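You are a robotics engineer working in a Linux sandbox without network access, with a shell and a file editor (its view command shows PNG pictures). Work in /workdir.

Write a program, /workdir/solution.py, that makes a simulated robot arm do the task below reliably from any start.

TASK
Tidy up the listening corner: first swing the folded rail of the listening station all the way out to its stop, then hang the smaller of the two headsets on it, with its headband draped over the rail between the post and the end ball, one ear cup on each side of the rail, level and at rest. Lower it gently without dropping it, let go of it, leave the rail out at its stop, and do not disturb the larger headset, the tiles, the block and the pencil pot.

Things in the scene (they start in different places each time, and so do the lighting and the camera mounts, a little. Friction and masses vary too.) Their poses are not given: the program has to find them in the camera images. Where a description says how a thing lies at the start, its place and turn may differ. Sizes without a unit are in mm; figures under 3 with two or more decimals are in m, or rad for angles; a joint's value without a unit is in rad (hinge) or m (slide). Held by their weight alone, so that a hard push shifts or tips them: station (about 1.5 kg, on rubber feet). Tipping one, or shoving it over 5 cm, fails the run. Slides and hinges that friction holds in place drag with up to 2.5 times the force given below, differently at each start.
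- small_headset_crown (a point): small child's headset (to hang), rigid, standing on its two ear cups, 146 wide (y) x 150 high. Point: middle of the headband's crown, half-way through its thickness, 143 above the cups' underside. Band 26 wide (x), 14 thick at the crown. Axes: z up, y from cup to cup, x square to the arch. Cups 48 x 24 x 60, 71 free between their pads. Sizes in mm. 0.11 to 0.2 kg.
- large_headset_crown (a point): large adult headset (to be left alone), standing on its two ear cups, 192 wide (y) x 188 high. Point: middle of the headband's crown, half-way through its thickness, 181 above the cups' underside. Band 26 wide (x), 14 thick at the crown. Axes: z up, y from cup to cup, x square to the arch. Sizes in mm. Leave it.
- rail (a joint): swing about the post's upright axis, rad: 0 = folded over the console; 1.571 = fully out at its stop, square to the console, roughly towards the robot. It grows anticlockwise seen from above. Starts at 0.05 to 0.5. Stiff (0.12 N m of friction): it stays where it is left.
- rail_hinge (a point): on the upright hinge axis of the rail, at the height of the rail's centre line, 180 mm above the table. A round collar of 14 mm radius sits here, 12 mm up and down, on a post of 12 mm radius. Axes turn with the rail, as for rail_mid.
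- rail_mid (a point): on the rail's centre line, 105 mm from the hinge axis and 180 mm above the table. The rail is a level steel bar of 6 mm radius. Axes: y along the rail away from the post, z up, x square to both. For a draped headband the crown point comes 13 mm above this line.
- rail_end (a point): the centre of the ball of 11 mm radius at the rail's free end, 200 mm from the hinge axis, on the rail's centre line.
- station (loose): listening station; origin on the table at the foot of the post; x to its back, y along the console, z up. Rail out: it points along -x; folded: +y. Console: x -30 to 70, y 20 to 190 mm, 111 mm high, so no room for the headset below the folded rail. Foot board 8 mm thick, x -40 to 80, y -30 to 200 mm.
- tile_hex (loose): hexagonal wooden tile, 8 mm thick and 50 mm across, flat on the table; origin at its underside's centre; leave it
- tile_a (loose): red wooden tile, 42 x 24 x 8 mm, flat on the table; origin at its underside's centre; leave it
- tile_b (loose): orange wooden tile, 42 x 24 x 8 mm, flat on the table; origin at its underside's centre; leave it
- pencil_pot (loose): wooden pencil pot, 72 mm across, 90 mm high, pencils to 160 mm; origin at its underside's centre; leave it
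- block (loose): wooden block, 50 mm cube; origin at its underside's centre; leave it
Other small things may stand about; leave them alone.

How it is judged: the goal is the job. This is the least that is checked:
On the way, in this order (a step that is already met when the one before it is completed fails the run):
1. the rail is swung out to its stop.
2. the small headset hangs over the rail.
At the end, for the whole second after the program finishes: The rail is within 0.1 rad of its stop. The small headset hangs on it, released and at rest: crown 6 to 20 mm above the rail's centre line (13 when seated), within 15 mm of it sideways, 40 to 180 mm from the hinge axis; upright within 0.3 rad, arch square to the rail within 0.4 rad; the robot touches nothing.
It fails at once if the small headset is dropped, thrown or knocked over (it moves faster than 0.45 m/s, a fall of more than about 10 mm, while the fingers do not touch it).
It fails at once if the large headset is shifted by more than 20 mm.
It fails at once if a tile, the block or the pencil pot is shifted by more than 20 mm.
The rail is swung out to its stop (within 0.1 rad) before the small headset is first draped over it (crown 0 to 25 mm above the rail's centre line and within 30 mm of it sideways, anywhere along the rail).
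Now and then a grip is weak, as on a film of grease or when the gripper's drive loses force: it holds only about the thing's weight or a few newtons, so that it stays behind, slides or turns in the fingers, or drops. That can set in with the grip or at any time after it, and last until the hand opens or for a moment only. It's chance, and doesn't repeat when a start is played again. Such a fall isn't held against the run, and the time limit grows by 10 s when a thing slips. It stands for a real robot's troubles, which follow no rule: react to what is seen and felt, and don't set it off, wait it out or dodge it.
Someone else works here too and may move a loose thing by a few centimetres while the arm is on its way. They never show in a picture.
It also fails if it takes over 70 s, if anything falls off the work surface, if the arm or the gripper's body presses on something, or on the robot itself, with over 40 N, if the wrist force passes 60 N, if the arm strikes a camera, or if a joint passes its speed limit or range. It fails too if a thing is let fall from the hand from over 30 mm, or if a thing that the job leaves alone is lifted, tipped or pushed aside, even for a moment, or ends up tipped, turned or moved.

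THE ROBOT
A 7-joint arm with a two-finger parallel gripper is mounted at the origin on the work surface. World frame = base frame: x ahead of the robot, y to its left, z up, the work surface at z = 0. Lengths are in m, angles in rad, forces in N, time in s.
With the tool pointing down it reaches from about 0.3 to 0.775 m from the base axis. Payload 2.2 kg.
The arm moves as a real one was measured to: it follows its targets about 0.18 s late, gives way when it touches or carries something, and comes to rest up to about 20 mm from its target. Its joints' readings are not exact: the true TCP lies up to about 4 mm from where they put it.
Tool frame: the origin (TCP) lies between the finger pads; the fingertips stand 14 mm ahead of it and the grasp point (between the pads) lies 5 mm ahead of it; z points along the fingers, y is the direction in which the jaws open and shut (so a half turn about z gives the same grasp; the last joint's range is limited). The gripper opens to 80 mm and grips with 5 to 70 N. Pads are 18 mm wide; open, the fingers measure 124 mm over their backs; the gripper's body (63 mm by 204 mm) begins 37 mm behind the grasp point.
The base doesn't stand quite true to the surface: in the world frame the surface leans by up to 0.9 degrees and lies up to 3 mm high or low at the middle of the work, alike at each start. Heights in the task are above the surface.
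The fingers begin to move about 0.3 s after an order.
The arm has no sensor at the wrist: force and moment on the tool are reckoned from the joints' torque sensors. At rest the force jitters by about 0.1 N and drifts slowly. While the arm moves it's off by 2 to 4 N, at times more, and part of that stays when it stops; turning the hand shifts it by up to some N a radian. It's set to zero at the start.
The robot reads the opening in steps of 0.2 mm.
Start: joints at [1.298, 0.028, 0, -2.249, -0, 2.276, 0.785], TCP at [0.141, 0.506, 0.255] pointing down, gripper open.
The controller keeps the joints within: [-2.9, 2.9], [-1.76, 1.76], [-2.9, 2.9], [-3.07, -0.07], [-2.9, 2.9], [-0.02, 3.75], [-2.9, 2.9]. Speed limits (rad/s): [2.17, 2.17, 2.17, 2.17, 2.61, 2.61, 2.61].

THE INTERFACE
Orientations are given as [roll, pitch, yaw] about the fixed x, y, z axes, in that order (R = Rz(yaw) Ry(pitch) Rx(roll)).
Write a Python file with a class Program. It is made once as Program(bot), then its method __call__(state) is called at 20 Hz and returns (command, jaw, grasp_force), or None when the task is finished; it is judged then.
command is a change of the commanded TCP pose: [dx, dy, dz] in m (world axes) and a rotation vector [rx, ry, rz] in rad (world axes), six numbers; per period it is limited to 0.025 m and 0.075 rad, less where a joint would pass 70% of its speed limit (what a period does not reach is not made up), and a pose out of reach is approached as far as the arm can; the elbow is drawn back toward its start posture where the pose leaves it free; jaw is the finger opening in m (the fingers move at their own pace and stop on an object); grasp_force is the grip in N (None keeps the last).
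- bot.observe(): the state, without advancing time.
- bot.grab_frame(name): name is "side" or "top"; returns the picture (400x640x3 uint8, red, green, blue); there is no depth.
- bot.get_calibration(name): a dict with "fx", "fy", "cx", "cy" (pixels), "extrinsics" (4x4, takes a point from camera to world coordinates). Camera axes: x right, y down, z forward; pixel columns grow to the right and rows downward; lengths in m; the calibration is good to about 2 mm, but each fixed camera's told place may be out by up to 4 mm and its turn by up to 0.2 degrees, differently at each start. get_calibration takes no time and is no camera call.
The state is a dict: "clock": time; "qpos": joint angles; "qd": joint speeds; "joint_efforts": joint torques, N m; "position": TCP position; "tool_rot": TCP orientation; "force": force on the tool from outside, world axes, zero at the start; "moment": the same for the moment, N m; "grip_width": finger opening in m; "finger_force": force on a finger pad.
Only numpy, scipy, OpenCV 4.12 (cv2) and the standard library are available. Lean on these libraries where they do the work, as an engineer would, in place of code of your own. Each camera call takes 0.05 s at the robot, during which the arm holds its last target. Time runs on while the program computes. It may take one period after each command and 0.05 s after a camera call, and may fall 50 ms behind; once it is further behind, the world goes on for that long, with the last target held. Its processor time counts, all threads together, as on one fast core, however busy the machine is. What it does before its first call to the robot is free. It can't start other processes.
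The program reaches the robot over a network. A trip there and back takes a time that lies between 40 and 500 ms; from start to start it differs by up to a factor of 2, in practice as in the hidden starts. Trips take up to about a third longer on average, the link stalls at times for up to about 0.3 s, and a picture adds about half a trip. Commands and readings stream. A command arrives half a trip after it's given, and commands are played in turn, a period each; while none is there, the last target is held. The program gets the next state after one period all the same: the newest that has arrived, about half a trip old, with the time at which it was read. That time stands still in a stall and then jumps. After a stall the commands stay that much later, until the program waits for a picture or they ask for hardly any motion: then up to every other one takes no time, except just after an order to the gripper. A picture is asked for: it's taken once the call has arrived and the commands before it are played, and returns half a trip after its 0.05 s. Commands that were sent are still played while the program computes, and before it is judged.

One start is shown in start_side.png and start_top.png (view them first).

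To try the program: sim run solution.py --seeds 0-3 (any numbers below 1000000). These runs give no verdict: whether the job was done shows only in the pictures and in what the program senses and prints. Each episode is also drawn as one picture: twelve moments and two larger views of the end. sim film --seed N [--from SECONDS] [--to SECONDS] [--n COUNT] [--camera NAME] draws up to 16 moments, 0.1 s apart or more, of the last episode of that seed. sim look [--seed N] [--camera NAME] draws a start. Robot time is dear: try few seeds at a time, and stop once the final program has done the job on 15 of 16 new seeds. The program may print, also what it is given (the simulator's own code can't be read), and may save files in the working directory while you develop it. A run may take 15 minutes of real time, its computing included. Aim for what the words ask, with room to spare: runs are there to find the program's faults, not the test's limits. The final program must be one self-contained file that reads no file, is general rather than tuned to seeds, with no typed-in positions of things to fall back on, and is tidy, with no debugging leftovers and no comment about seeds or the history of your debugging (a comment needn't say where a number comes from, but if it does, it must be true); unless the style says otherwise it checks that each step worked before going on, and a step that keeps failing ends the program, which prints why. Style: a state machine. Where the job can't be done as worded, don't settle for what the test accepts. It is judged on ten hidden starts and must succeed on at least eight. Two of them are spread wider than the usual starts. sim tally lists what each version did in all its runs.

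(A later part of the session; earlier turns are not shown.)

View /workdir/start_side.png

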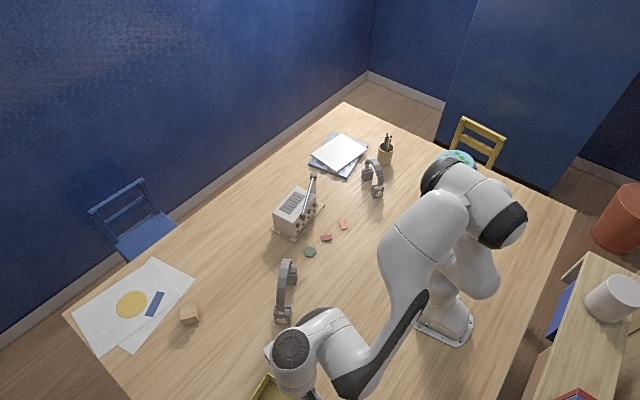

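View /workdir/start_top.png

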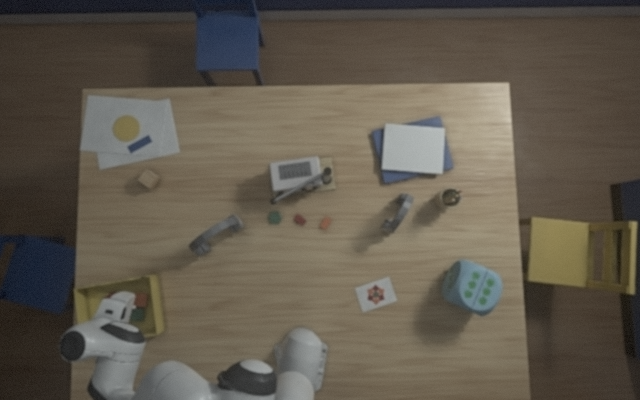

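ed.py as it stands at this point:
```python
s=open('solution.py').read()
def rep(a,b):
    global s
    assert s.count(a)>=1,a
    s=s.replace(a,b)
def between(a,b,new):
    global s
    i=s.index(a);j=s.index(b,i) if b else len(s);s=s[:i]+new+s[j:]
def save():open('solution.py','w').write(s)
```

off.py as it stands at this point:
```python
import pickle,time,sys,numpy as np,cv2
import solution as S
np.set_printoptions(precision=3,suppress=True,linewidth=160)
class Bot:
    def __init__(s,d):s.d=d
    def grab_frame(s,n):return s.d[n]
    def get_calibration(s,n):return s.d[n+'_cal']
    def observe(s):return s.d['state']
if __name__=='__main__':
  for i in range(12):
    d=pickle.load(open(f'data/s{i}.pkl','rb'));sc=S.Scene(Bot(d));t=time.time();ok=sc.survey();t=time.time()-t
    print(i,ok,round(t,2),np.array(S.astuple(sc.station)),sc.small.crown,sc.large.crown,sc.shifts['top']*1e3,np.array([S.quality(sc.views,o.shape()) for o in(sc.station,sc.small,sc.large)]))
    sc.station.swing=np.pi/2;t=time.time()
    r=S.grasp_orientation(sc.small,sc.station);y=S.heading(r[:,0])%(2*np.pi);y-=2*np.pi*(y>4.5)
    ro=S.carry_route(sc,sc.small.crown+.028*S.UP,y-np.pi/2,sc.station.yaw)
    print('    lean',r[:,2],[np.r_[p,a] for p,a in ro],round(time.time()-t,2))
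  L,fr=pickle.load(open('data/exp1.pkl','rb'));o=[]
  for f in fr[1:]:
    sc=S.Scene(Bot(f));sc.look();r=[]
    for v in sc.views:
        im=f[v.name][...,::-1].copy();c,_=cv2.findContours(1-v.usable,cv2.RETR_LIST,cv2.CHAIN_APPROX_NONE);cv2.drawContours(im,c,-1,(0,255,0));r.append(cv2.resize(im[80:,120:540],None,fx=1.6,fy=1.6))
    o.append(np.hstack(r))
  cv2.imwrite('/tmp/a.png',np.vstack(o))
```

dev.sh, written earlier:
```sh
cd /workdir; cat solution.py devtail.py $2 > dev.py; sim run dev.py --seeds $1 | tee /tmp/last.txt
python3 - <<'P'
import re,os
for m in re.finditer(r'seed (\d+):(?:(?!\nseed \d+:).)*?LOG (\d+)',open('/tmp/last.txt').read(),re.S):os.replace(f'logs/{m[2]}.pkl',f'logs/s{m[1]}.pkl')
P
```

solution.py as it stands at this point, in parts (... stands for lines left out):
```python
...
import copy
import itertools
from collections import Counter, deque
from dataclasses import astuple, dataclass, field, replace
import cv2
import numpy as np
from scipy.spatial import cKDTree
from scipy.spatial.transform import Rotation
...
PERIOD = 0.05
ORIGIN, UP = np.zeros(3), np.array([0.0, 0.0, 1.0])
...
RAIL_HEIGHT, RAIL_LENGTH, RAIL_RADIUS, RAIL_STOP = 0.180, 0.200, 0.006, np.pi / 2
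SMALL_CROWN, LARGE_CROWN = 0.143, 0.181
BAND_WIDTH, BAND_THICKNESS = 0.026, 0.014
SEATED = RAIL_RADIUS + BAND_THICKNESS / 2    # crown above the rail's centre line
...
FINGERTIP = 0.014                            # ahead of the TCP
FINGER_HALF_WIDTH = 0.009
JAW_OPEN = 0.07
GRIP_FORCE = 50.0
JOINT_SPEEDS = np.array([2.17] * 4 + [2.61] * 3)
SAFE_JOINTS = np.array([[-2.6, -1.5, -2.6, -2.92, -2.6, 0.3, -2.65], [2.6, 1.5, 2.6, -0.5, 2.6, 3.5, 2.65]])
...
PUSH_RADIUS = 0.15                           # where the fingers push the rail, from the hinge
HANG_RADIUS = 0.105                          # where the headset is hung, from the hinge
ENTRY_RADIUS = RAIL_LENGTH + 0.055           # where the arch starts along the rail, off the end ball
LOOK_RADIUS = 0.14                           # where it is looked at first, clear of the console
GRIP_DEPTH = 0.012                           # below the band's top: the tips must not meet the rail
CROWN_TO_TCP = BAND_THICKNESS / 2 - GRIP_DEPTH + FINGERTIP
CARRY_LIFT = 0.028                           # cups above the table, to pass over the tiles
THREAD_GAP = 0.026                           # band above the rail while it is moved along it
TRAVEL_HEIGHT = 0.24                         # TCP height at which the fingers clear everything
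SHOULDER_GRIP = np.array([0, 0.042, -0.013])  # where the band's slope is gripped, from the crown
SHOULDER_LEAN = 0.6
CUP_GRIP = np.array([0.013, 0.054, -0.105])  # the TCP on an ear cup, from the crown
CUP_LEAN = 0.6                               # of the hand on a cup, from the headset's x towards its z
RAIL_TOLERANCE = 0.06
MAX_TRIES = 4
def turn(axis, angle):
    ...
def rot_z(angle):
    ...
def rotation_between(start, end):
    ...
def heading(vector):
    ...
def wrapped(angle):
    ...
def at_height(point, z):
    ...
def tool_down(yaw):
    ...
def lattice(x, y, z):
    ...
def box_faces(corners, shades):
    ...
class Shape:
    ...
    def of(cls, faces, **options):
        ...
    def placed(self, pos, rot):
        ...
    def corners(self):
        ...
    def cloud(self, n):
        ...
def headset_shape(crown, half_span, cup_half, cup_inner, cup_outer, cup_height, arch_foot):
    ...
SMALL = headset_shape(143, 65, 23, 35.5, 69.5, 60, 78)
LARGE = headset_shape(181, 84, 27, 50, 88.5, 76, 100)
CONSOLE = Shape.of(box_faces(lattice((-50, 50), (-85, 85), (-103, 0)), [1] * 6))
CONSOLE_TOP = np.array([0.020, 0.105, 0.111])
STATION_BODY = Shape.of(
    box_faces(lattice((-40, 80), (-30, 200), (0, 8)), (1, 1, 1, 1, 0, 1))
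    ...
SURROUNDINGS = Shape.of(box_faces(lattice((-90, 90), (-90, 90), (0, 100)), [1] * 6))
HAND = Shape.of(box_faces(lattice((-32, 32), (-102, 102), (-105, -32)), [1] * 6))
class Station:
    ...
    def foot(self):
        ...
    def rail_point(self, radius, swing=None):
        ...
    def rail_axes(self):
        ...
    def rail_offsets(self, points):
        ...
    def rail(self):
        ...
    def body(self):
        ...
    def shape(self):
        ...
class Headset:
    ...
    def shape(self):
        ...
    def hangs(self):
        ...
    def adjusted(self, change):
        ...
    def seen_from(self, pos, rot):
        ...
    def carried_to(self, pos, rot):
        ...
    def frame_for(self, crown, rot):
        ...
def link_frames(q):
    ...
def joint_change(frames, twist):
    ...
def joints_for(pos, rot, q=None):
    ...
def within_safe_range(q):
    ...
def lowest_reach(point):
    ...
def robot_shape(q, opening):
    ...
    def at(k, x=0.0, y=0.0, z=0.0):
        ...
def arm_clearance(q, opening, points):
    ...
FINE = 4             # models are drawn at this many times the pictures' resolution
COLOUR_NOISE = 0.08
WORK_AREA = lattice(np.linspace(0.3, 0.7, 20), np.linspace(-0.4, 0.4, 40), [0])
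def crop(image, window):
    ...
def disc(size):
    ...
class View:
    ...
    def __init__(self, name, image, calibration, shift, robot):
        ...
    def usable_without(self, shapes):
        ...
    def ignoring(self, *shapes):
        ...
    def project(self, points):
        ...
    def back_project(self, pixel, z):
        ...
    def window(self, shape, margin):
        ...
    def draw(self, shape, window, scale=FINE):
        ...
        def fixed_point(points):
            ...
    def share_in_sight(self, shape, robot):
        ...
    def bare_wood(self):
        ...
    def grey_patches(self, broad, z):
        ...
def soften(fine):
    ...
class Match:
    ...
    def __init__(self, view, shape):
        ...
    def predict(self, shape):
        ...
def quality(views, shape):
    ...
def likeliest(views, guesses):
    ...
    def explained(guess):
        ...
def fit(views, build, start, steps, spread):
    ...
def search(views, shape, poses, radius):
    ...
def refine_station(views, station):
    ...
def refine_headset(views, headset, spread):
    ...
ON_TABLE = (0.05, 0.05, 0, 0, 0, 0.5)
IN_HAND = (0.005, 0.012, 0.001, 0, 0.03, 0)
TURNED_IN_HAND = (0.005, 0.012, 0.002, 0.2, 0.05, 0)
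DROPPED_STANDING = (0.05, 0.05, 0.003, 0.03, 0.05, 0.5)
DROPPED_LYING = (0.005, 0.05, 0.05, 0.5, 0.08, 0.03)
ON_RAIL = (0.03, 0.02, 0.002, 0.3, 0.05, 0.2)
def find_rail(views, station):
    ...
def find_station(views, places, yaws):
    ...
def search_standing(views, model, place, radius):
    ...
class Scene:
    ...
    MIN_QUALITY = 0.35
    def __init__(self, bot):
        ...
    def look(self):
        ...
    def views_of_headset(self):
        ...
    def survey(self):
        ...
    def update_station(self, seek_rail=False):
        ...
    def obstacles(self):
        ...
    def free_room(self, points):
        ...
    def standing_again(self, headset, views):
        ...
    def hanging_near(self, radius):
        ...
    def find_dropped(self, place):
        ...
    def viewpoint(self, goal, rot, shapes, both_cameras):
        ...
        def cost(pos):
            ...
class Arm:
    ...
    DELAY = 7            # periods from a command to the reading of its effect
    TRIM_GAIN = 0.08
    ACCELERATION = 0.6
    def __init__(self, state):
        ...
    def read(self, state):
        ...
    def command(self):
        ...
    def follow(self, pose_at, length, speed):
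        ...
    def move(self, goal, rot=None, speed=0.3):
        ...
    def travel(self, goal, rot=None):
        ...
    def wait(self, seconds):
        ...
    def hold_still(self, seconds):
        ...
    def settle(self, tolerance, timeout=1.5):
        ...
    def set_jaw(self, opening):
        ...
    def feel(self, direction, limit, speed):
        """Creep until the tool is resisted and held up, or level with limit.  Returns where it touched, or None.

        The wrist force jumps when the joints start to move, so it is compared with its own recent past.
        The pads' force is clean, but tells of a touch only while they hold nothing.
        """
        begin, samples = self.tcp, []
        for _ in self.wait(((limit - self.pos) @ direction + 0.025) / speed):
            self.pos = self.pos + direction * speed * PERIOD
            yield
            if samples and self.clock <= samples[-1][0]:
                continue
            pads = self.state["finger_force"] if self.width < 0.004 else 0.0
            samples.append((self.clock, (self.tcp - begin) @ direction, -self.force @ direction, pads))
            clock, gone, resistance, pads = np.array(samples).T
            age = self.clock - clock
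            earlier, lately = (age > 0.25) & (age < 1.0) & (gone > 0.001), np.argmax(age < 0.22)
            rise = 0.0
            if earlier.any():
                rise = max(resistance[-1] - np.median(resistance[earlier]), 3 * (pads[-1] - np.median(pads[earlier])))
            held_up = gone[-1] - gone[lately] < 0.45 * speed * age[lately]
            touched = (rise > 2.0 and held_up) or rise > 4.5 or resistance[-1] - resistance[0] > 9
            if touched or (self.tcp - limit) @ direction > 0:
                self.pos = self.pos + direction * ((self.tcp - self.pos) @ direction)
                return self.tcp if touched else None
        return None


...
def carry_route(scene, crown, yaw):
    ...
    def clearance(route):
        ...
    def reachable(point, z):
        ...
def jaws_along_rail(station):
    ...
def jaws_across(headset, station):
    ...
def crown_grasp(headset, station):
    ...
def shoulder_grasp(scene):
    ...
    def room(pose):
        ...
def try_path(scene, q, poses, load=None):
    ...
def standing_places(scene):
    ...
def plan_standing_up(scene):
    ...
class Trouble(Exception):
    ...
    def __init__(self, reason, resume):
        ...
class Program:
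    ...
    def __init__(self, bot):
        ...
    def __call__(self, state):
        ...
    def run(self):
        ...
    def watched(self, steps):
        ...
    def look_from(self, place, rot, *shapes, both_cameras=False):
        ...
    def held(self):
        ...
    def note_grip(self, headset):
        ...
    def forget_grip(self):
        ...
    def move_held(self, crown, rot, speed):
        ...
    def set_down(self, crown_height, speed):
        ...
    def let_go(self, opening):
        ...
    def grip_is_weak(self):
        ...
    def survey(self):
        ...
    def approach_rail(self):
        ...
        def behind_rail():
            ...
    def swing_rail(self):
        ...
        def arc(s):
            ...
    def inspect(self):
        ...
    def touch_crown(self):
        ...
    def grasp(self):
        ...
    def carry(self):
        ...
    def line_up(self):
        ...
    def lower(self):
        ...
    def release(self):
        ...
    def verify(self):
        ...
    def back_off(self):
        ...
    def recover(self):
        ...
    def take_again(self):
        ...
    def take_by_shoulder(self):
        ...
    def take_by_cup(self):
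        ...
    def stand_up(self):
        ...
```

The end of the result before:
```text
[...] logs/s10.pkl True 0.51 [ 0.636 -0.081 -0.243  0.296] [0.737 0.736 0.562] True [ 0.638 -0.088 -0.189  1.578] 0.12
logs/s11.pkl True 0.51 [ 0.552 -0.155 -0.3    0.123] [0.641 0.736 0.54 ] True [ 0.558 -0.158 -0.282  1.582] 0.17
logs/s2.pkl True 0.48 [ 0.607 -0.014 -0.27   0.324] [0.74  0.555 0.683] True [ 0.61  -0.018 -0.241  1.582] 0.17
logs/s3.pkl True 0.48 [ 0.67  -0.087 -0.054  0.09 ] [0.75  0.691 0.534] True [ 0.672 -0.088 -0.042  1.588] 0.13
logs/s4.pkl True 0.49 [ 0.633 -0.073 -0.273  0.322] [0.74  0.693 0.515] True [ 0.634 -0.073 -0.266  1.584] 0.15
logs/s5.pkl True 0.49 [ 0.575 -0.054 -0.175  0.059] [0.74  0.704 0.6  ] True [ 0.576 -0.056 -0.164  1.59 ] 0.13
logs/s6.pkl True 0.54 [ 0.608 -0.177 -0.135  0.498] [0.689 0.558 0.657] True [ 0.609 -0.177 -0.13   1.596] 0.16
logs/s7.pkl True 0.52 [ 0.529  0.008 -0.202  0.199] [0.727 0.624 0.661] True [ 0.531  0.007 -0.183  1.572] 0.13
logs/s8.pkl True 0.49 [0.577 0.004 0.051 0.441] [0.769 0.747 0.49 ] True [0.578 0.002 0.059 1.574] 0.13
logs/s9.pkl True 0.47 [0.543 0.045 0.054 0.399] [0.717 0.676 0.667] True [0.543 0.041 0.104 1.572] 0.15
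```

```bash
cd /workdir; python3 - <<'E'
import pickle,numpy as np
np.set_printoptions(precision=2,suppress=True,linewidth=250)
for s in (1,2,5,9,10,11):
  L,M,fr=pickle.load(open(f'logs/s{s}.pkl','rb'));t1=[a for a,b in M if b=='inspect'][0]
  c=[l for l in L if t1-3.4<l['clock']<t1+.1]
  print(s,' '.join('%.1f'%l['finger_force'] for l in c));print('   ',' '.join('%3.0f'%(-1e3*(b['position'][1]-a['position'][1])/.05) for a,b in zip(c,c[1:])))
E
```

```text
1 0.5 0.5 0.6 0.5 0.5 0.5 0.5 0.5 0.5 0.5 0.5 0.5 0.5 0.5 0.4 0.4 0.5 0.5 0.5 0.5 0.5 0.5 0.5 0.5 0.5 0.5 0.5 0.5 0.5 0.5 0.5 0.5 0.5 0.5 0.5 0.5 0.5 0.5 0.5 0.5 0.5 0.5 0.5 0.5 0.5 0.5 0.5 0.5 0.5 0.5 0.5 0.5 0.5 0.5 0.5 0.5 0.4 0.5 0.5 0.5 1.8 0.9 1.0 1.6 1.6 1.8 2.1 0.6 0.0 0.0
     60  73  61  86  75  88  64  90  65  90  48  70  44  14   8   1   2   3   5  11  16  19  18  31  19  23  22  20  22  12  23  14  20  17  15  18  18  18  18  18  18  18  18  18  15  24  15  18  18  18  18  21  15  17  17  17  17  17  17  12  -4   1   3   1   1   2 -12 -34 -69
2 0.6 0.6 0.6 0.6 0.6 0.6 0.6 0.6 0.6 0.6 0.6 0.5 0.5 0.5 0.5 0.5 0.5 0.5 0.6 0.6 0.6 0.6 0.6 0.6 0.6 0.6 0.6 0.6 0.5 0.6 0.6 0.6 0.6 0.6 0.6 0.6 0.6 0.6 0.6 0.6 0.6 0.6 0.6 0.6 0.6 0.6 0.6 0.6 0.6 0.6 0.6 0.6 0.6 0.6 0.6 0.6 0.4 0.6 0.6 0.6 1.5 1.3 1.4 1.4 1.4 1.4 1.4 1.4 1.4 1.3
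     50  51  51  52  44  64  56  57  39  72  40  25  10   1  -6  -4  -0   6  10  14  16  14  20  17  17  17  11  22  16   8  22  16  19  16  17  11  -0  39  17  14  20  17  15  18  21  15  18  18  21  18  18  15  21  15  22  12  26  19  18  17   8   4   3   6   8  11  23  20  15
5 0.5 0.5 0.5 0.5 0.5 0.4 0.4 0.5 0.5 0.5 0.5 0.5 0.5 0.5 0.5 0.5 0.5 0.5 0.4 0.4 0.4 0.4 0.4 0.4 0.4 0.4 0.4 0.5 0.5 0.5 0.5 0.5 0.5 0.5 0.5 0.5 0.4 0.4 0.4 0.5 0.5 0.5 0.5 0.5 0.5 0.5 0.5 0.5 0.5 0.5 0.5 0.5 0.5 0.5 0.5 0.5 0.5 0.5 0.5 1.6 1.5 1.3 1.7 1.6 1.6 1.6 1.6 1.5 0.5 0.0
      7  -0 134  48  38  27  20  34  38  47  55  72  67  69  59  72  70  58  45  17   7   1   1   2  -0  -0  37  18  19  17  27  13  20  19  21  20  14  17  20  14  17  17  20  17  15  18  15  21  15  24  18  12  18  18  21  18  21  15  16   3  -1   2   4   8  12  20  19  -1 -48
9 0.9 0.9 0.9 0.9 0.9 0.9 0.9 0.9 0.9 0.9 0.9 0.9 0.9 0.9 0.9 0.9 0.9 0.9 0.9 0.9 0.9 0.9 0.9 0.9 0.9 0.9 0.9 0.9 0.9 0.9 0.9 0.9 0.9 0.9 0.9 0.9 0.9 0.9 0.9 0.9 0.9 0.9 0.9 0.9 0.9 0.9 0.9 0.9 1.5 1.5 1.5 1.5 1.5 1.5 1.5 1.4 1.4 1.4 1.4 1.4 1.4 1.4 1.5 1.5 1.5 1.4 0.0 0.0 0.0 0.0
     63  72  60  42  24  10   3   3   7  13  13  17  18  19  19  19  16  22  18  18  15  18  24  12  21  18  15  23  15  15  21  18  18  18  18  18  18  18  18  18  18  18  18  18  18  18  19  15   9   7   9  12  15  17  19  21  21  20  20  19  18  17  16  19  12  -9 -75 -64 -81
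10 0.6 0.5 0.6 0.6 0.6 0.6 0.6 0.6 0.6 0.6 0.6 0.5 0.5 0.5 0.5 0.5 0.5 0.5 0.6 0.6 0.6 0.6 0.6 0.6 0.6 0.6 0.6 0.6 0.6 0.6 0.6 0.6 0.6 0.6 0.6 0.6 0.6 0.6 0.6 0.6 0.6 0.6 0.6 0.6 0.6 0.6 0.6 0.6 0.6 0.6 0.6 0.6 0.6 0.6 0.6 0.6 0.6 1.3 1.2 1.2 1.2 1.2 1.2 1.3 1.3 1.3 1.3 1.3 1.4 1.4
     34  60  53  54  46  67  71  42  75  59  55  28  24  15   9  10  12  12  14  15  16  16  11  22  11  25  11  16  21  13  16  16  20  14  17  17  18  18  21  15  18  18  18  18  15  25  12  22  22  16  22  12  22  22  15  18  14   6   1  -0  -0  -0  47  19  20  20  23  12  20
11 0.6 0.6 0.6 0.6 0.6 0.6 0.6 0.6 0.6 0.6 0.5 0.6 0.6 0.6 0.6 0.6 0.6 0.6 0.6 0.6 0.5 0.5 0.5 0.5 0.5 0.5 0.5 0.5 0.5 0.5 0.5 0.5 0.5 0.5 0.5 0.5 0.5 0.5 0.5 0.5 0.5 0.5 0.5 0.5 0.5 0.5 0.5 0.5 0.5 0.5 0.5 0.5 0.5 0.5 0.5 0.5 0.5 0.6 0.6 0.6 1.6 1.4 1.5 1.6 1.6 1.6 0.3 0.0 0.0 0.0
     29  30  32  34  36  38  40  42  36  52  46  39  57  42  63  48  60  62  74  60  50  32  27  18  13  14  12  11  18  17  12  22  22  18  15  20  14  19  16  16  16  13  19  14  17  19  11  22  14  14  20  17  14  23  17  17  14  17  17  13   0   0   1   5  11  -6 -59 -79 -72
```

```bash
cd /workdir; python3 - <<'E'
from ed import *
between("            rise = 0.0\n","            if touched or",'''            touched = resistance[-1] - resistance[0] > 9
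            if earlier.any():
                rise = resistance[-1] - np.median(resistance[earlier])
                held_up = gone[-1] - gone[lately] < 0.45 * speed * age[lately]
                touched |= rise > (2.0 if held_up else 4.5) or pads[-1] > pads[earlier].max() + 0.25
''')
rep("Creep until the tool is resisted and held up, or level with limit.  Returns where it touched, or None.","Creep until the tool touches something or is level with limit.  Returns where it touched, or None.")
save()
E
bash dev.sh 10-11 t_topple.py | cut -c1-330;  bash dev.sh 4 t_under.py | cut -c1-330
```

```text
seed 10: ran (52.06 s, 1.68 s of it while the program computed)
  peaks (forces smoothed over 0.04 s; joint_speed as a share of its limit): {'wrist_N': 4.79, 'joint_speed': 0.41}
  printed:
    LOG 783220
    24.0 s, carry: staged drop.
    50.3 s: the rail is out and the small headset hangs on it.
    END [102.5  -5.3  15.1] [ 0.05 -0.01  0.03] swing 1.581 minff 0
    LOG 783220 survey@0.0 approac@0.0 swing_r@6.0 inspect@11.4 touch_c@13.9 grasp@17.7 carry@21.9 recover@24.0 inspect@26.3 touch_c@29.1 grasp@33.0 carry@37.1 line_up@41.1 lower@43.2 release@46.3 verify@47.7 tz 1.3
seed 11: ran (70.34 s, 2.12 s of it while the program computed)
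  peaks (forces smoothed over 0.04 s; joint_speed as a share of its limit): {'wrist_N': 3.51, 'joint_speed': 0.63}
  printed:
    LOG 424745
    24.7 s, carry: staged drop.
    52.6 s, verify: the headset does not hang level in the middle of the rail.
    68.6 s: the rail is out and the small headset hangs on it.
    END [103.7  -4.4  13.9] [0.06 0.01 0.02] swing 1.588 minff 0
    LOG 424745 survey@0.0 approac@0.0 swing_r@6.0 inspect@11.1 touch_c@14.1 grasp@18.1 carry@22.4 recover@24.7 inspect@27.2 touch_c@29.8 grasp@33.4 carry@37.8 line_up@42.5 lower@45.6 release@48.4 verify@50.0 take_ag@52.6 grasp@55.4 carry@59.3 line_up@60.0 lower@61.7 release@64.8 verify@66.2 tz 2.1
seed 10 drawn, picture: /workdir/pics/film_30_10.png
seed 11 drawn, picture: /workdir/pics/film_30_11.png
2 run
seed 4: ran (34.39 s, 2.04 s of it while the program computed)
  peaks (forces smoothed over 0.04 s; joint_speed as a share of its limit): {'wrist_N': 3.74, 'joint_speed': 0.48}
  printed:
    LOG 324277
    26.1 s, carry: staged drop.
    27.9 s, take_by_cup: there is no safe way to take the headset where it lies.
    30.0 s, take_by_cup: there is no safe way to take the headset where it lies.
    31.6 s, take_by_cup: there is no safe way to take the headset where it lies.
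    32.5 s, take_by_cup: there is no safe way to take the headset where it lies.
    Giving up: take_by_cup has failed 4 times.
    END [ 442.1   34.8 -157. ] [-0.61 -1.47 -0.2 ] swing 1.581 minff 0
    LOG 324277 survey@0.0 approac@0.0 swing_r@5.8 inspect@10.4 touch_c@13.5 grasp@17.4 carry@21.7 recover@26.1 take_by@27.9 recover@27.9 take_by@30.0 recover@30.0 take_by@31.6 recover@31.6 take_by@32.5 tz 3.9
seed 4 drawn, picture: /workdir/pics/film_31_4.png
1 run
```

```bash
cd /workdir; python3 ov.py all 10 11; cp /tmp/a.png /tmp/b.png; python3 ov.py all 4; python3 - <<'E'
import pickle,numpy as np
np.set_printoptions(precision=3,suppress=True,linewidth=250)
for s in (10,11):
  L,M,fr=pickle.load(open(f'logs/s{s}.pkl','rb'))
  for f in fr:
    if 'res' in f and f['name'] in('line_up','recover'):print(s,f['name'],f['pre'] and f['pre'][0]*1e3,f['res']['grip'] is not None and f['res']['grip']*1e3,f['res']['grot'] is not None and f['res']['grot'][2],f['res']['small'][0],f['res']['tz'])
E
```

View /tmp/b.png

View /tmp/a.png

```text
10 recover None False False [0.391 0.179 0.144] 0.0031014881221798907
10 line_up [0.023 0.    9.276] [ 3.722 -1.359  9.345] [-0.017 -0.    -1.   ] [0.391 0.179 0.144] 0.0012905410073446866
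11 recover None False False [0.401 0.366 0.145] 0.0036012360859137837
11 line_up [0.407 0.    9.004] [10.592 -0.869  9.031] [ 0.056 -0.009 -0.998] [0.401 0.366 0.145] 0.0020905095015103237
11 line_up [0.252 0.    7.378] [ 2.338 -0.701  7.224] [ 0.005 -0.106 -0.994] [ 0.454 -0.139  0.193] 0.0020905095015103237
```

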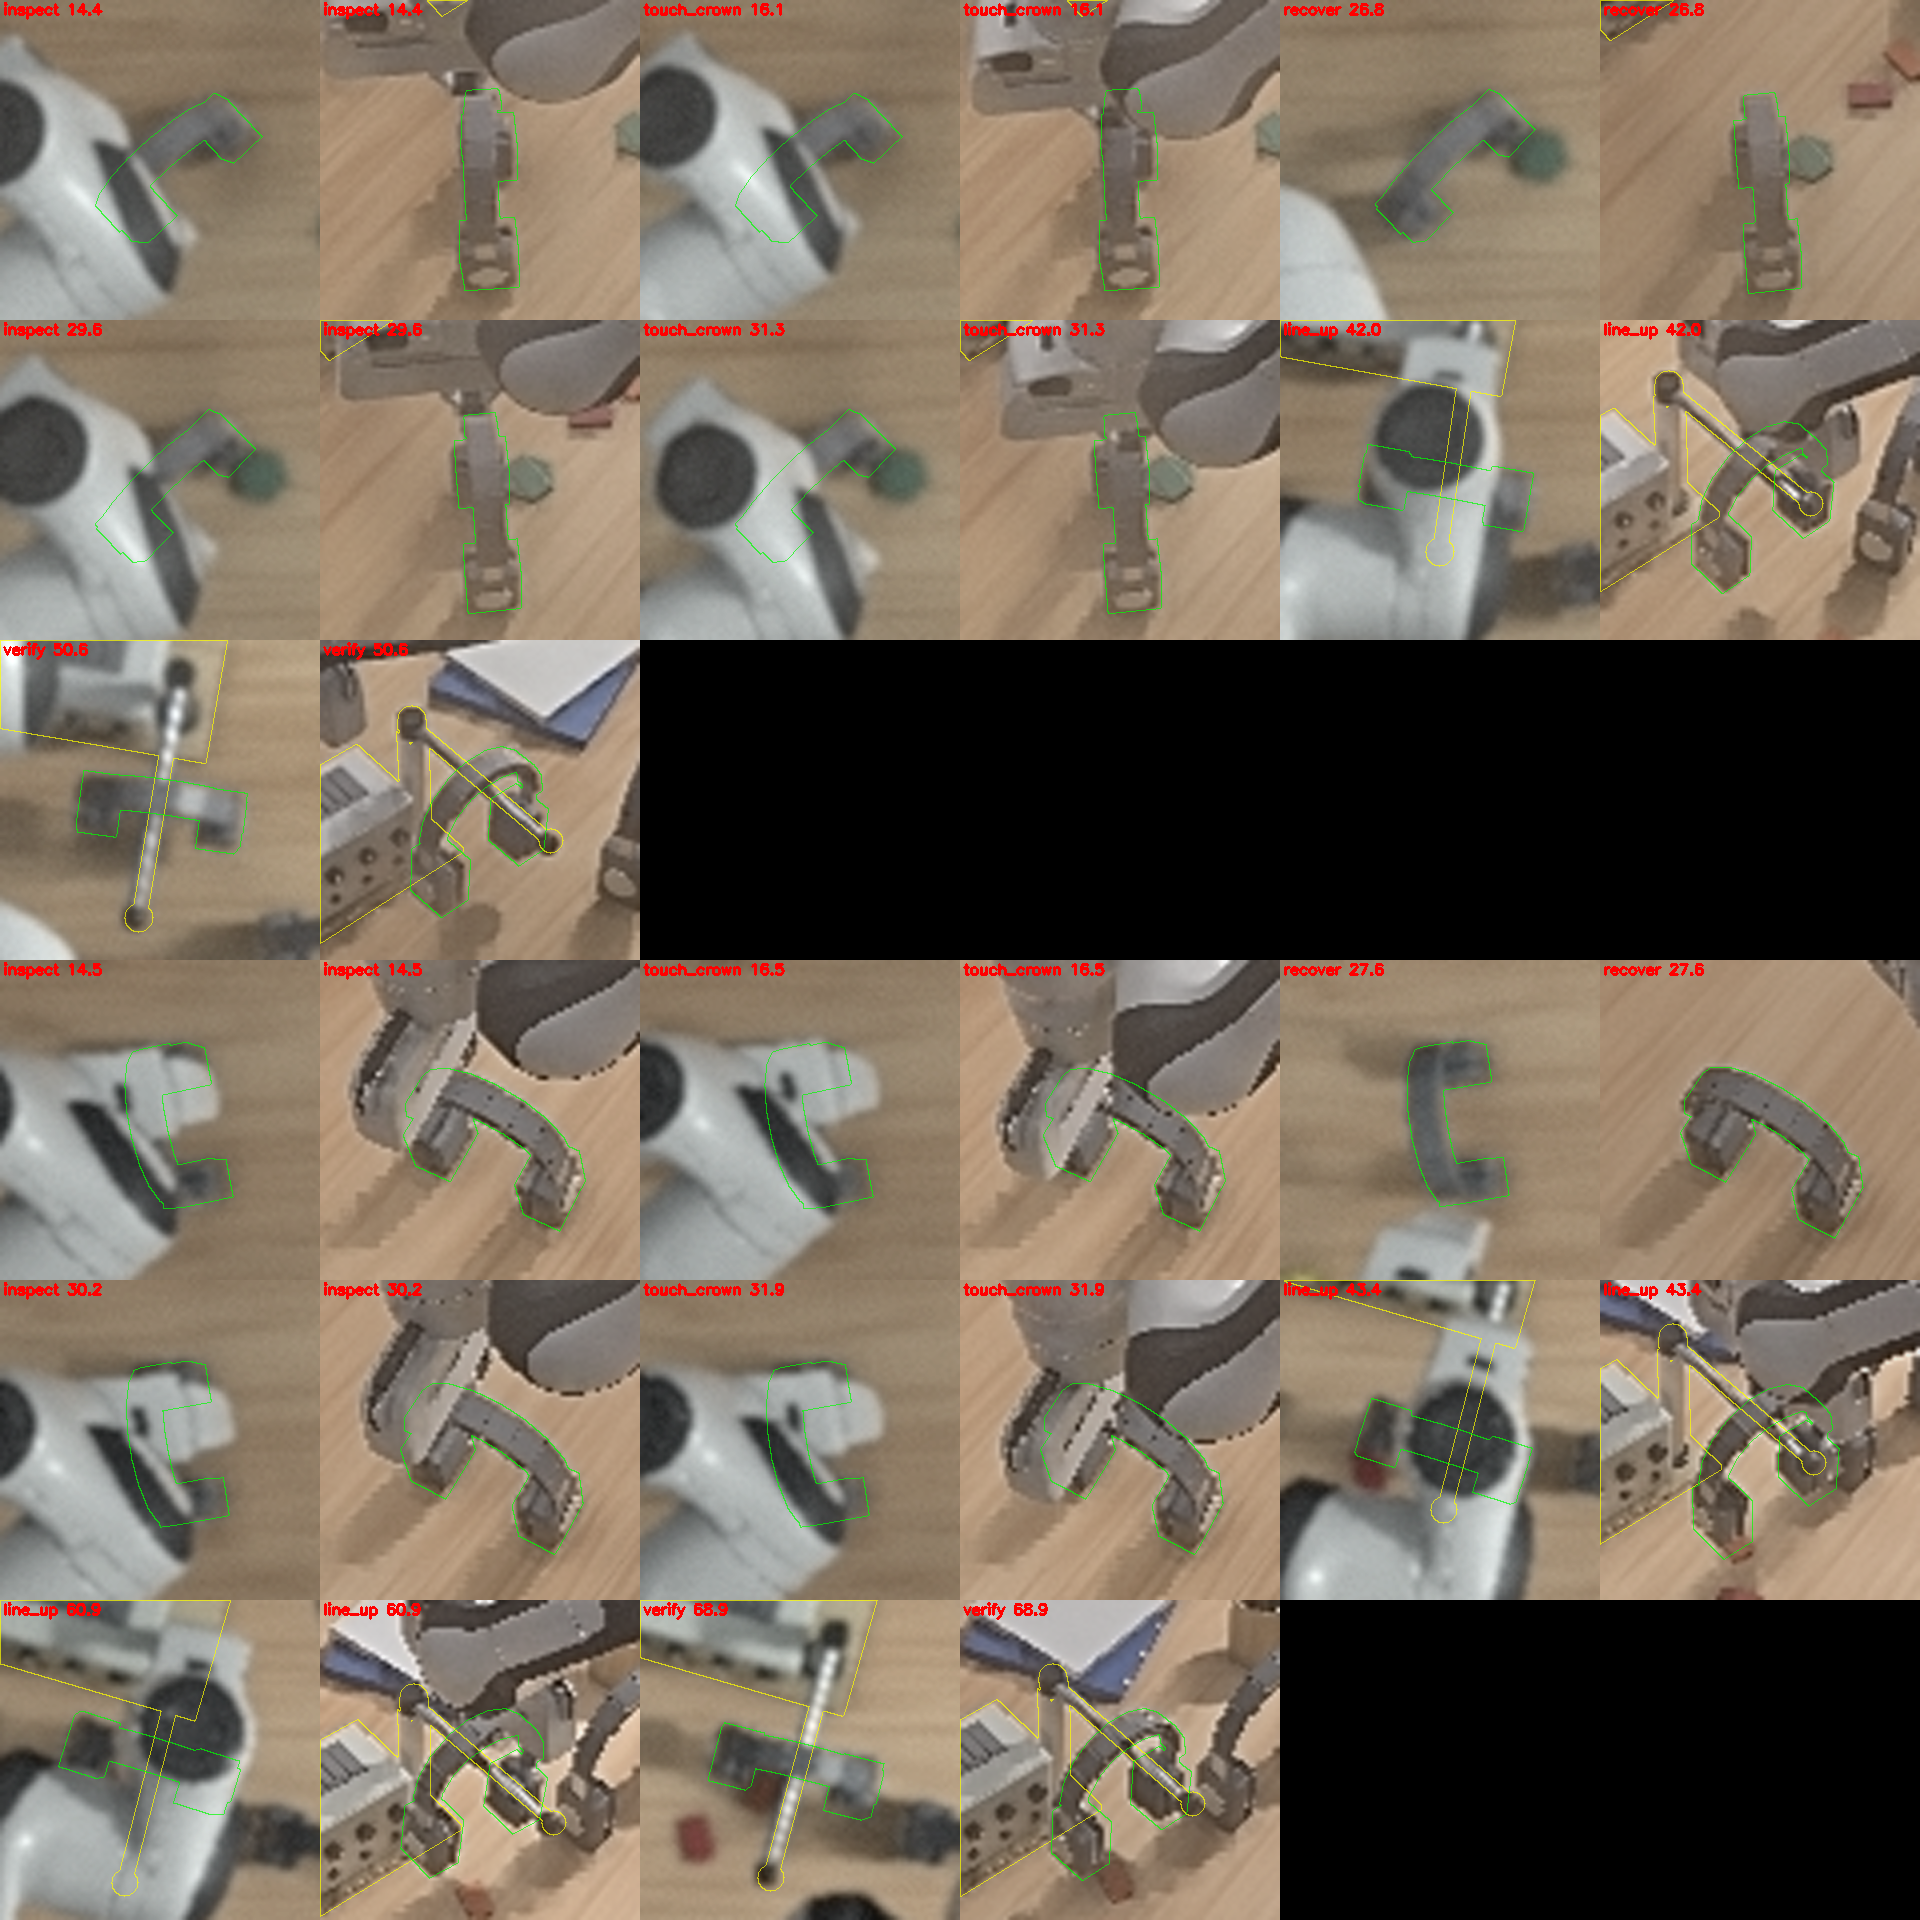

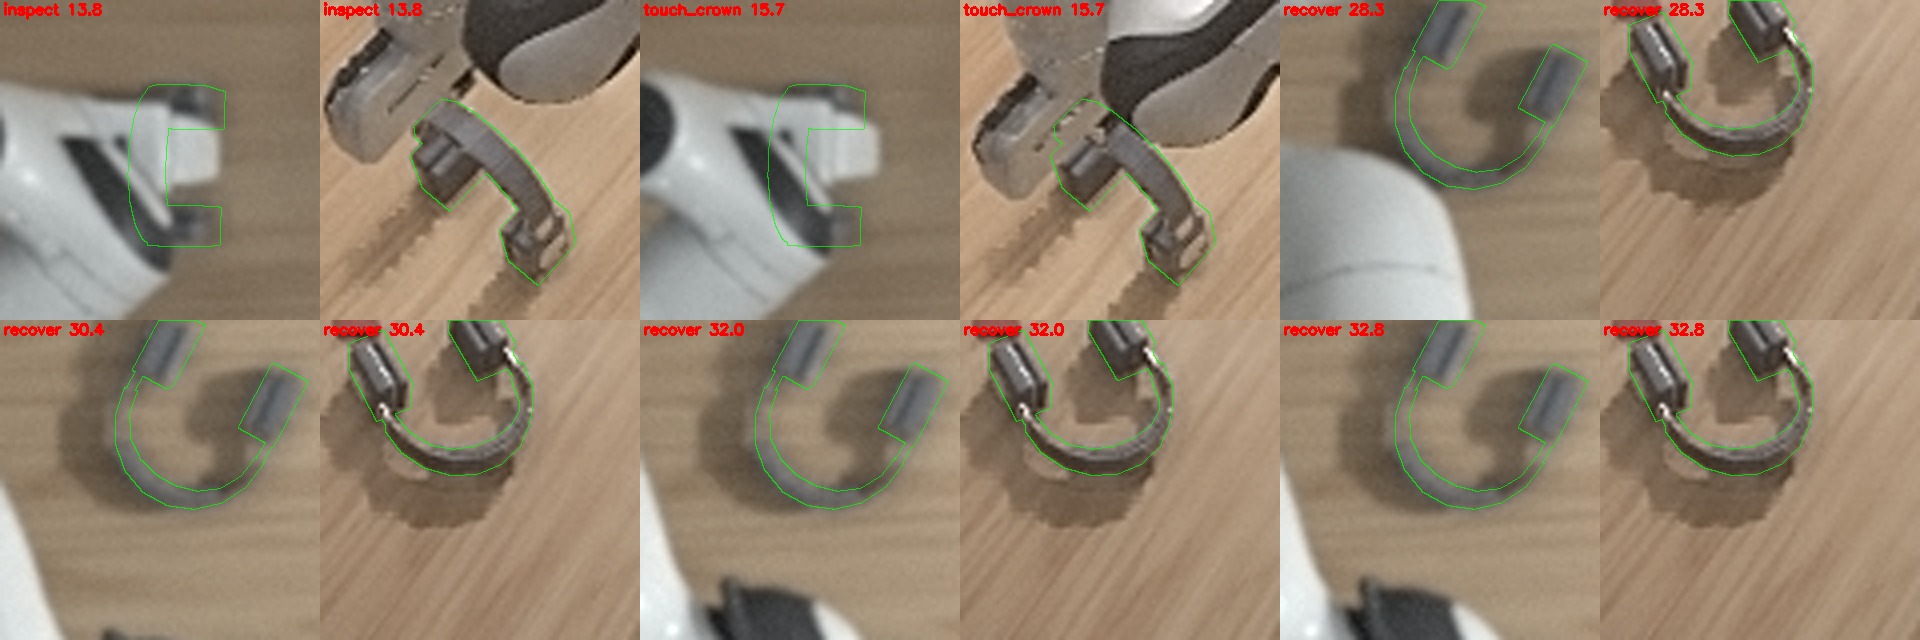

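```bash
cd /workdir; cat > bias.py <<'E'
import sys
from off import *
from scipy.spatial.transform import Rotation as Ro
np.set_printoptions(precision=1,suppress=True,floatmode='fixed')
def scene(f):
    r=f['res'];sc=S.Scene(Bot(f));sc.shifts=r['shifts'];sc.look();sc.station=S.Station(*r['station']);sc.large=S.Headset(S.LARGE,*r['large']);return sc
for s in sys.argv[1:]:
  L,M,fr=pickle.load(open(f'logs/s{s}.pkl','rb'));fr=[f for f in fr if 'res' in f]
  for k,f in enumerate(fr):
    if f['name']!='line_up':continue
    ver=[g for g in fr[k:] if g['name']=='verify']
    if not ver:continue
    sv=scene(ver[0]);full=sv.views;tr=[]
    for vs in(full,full[:1],full[1:]):
        sv.views=vs;sv.station=S.refine_station(vs,sv.station);tr.append(sv.station.rail_offsets(sv.hanging_near(.105).crown)[1]*1e3)
    rel=[l for l in L if l['name']=='release' and l['clock']>f['state']['clock']][5]
    sc=scene(f);R=Ro.from_euler('xyz',f['state']['tool_rot']).as_matrix();p=f['state']['position'];tz=f['res']['tz']*S.UP
    h=S.Headset(S.SMALL,*f['pre']).carried_to(p-tz,R);R2=Ro.from_euler('xyz',rel['tool_rot']).as_matrix()
    def pred(g,st):return st.rail_offsets(g.seen_from(p-tz,R).carried_to(rel['position']-tz,R2).crown)[1]*1e3
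    v=sc.views_of_headset();st=sc.station;sts=S.refine_station(sc.views[1:],st)
    o=[pred(h,st),pred(S.refine_headset(v,h,S.IN_HAND),st),pred(S.refine_headset(v[1:],h,S.IN_HAND),sts),pred(S.refine_headset(v,h,(.005,.012,0,0,0,0)),st),pred(S.refine_headset(v,h,(.005,.012,.004,0,.03,0)),st),pred(S.refine_headset(v,h,(.002,.004,0,0,.01,0)),st)]
    print(s,'truth both/top/side',np.array(tr),'err kin,cur,side,xy,zfree,tight',np.array(o)-tr[0],[round(float(S.Match(x,h.shape()).seen),2) for x in v],'seat z %.1f'%((rel['position'][2]-tz[2]-f['pre'][0][2]-.193)*1e3),'tz %.1f'%(tz[2]*1e3),f['res']['shifts']['top']*1e3)
E
OMP_NUM_THREADS=1 python3 bias.py 6 7 8 9 10 11
```

```text
7 truth both/top/side [-1.0  0.8 -3.2] err kin,cur,side,xy,zfree,tight [0.1 0.5 2.4 0.7 0.1 0.6] [0.2, 0.65] seat z 1.5 tz -0.1 [2.0 1.1 0.0]
8 truth both/top/side [ 0.1  1.1 -1.7] err kin,cur,side,xy,zfree,tight [ 3.5  1.0  3.0  0.3 -1.0  1.8] [0.05, 0.79] seat z -2.8 tz 4.5 [ 0.6 -1.9  0.0]
9 truth both/top/side [-0.3  3.6 -0.7] err kin,cur,side,xy,zfree,tight [-13.9  -2.8  -0.3  -1.9  -4.6  -3.6] [0.09, 0.8] seat z 1.5 tz -0.9 [-3.2  3.2  0.0]
10 truth both/top/side [-4.1 -3.3 -6.7] err kin,cur,side,xy,zfree,tight [0.6 4.3 4.4 4.5 4.0 3.7] [0.09, 0.51] seat z 0.4 tz 1.3 [3.4 0.4 0.0]
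11 truth both/top/side [-9.3 -8.8 -7.0] err kin,cur,side,xy,zfree,tight [-0.8  9.4  9.7  9.2  9.0  6.5] [0.02, 0.48] seat z -1.4 tz 2.1 [ 6.0 -0.1  0.0]
11 truth both/top/side [-3.6 -5.5 -0.7] err kin,cur,side,xy,zfree,tight [1.4 3.5 3.7 3.6 3.9 3.0] [0.09, 0.34] seat z 0.7 tz 2.1 [ 6.0 -0.1  0.0]
```

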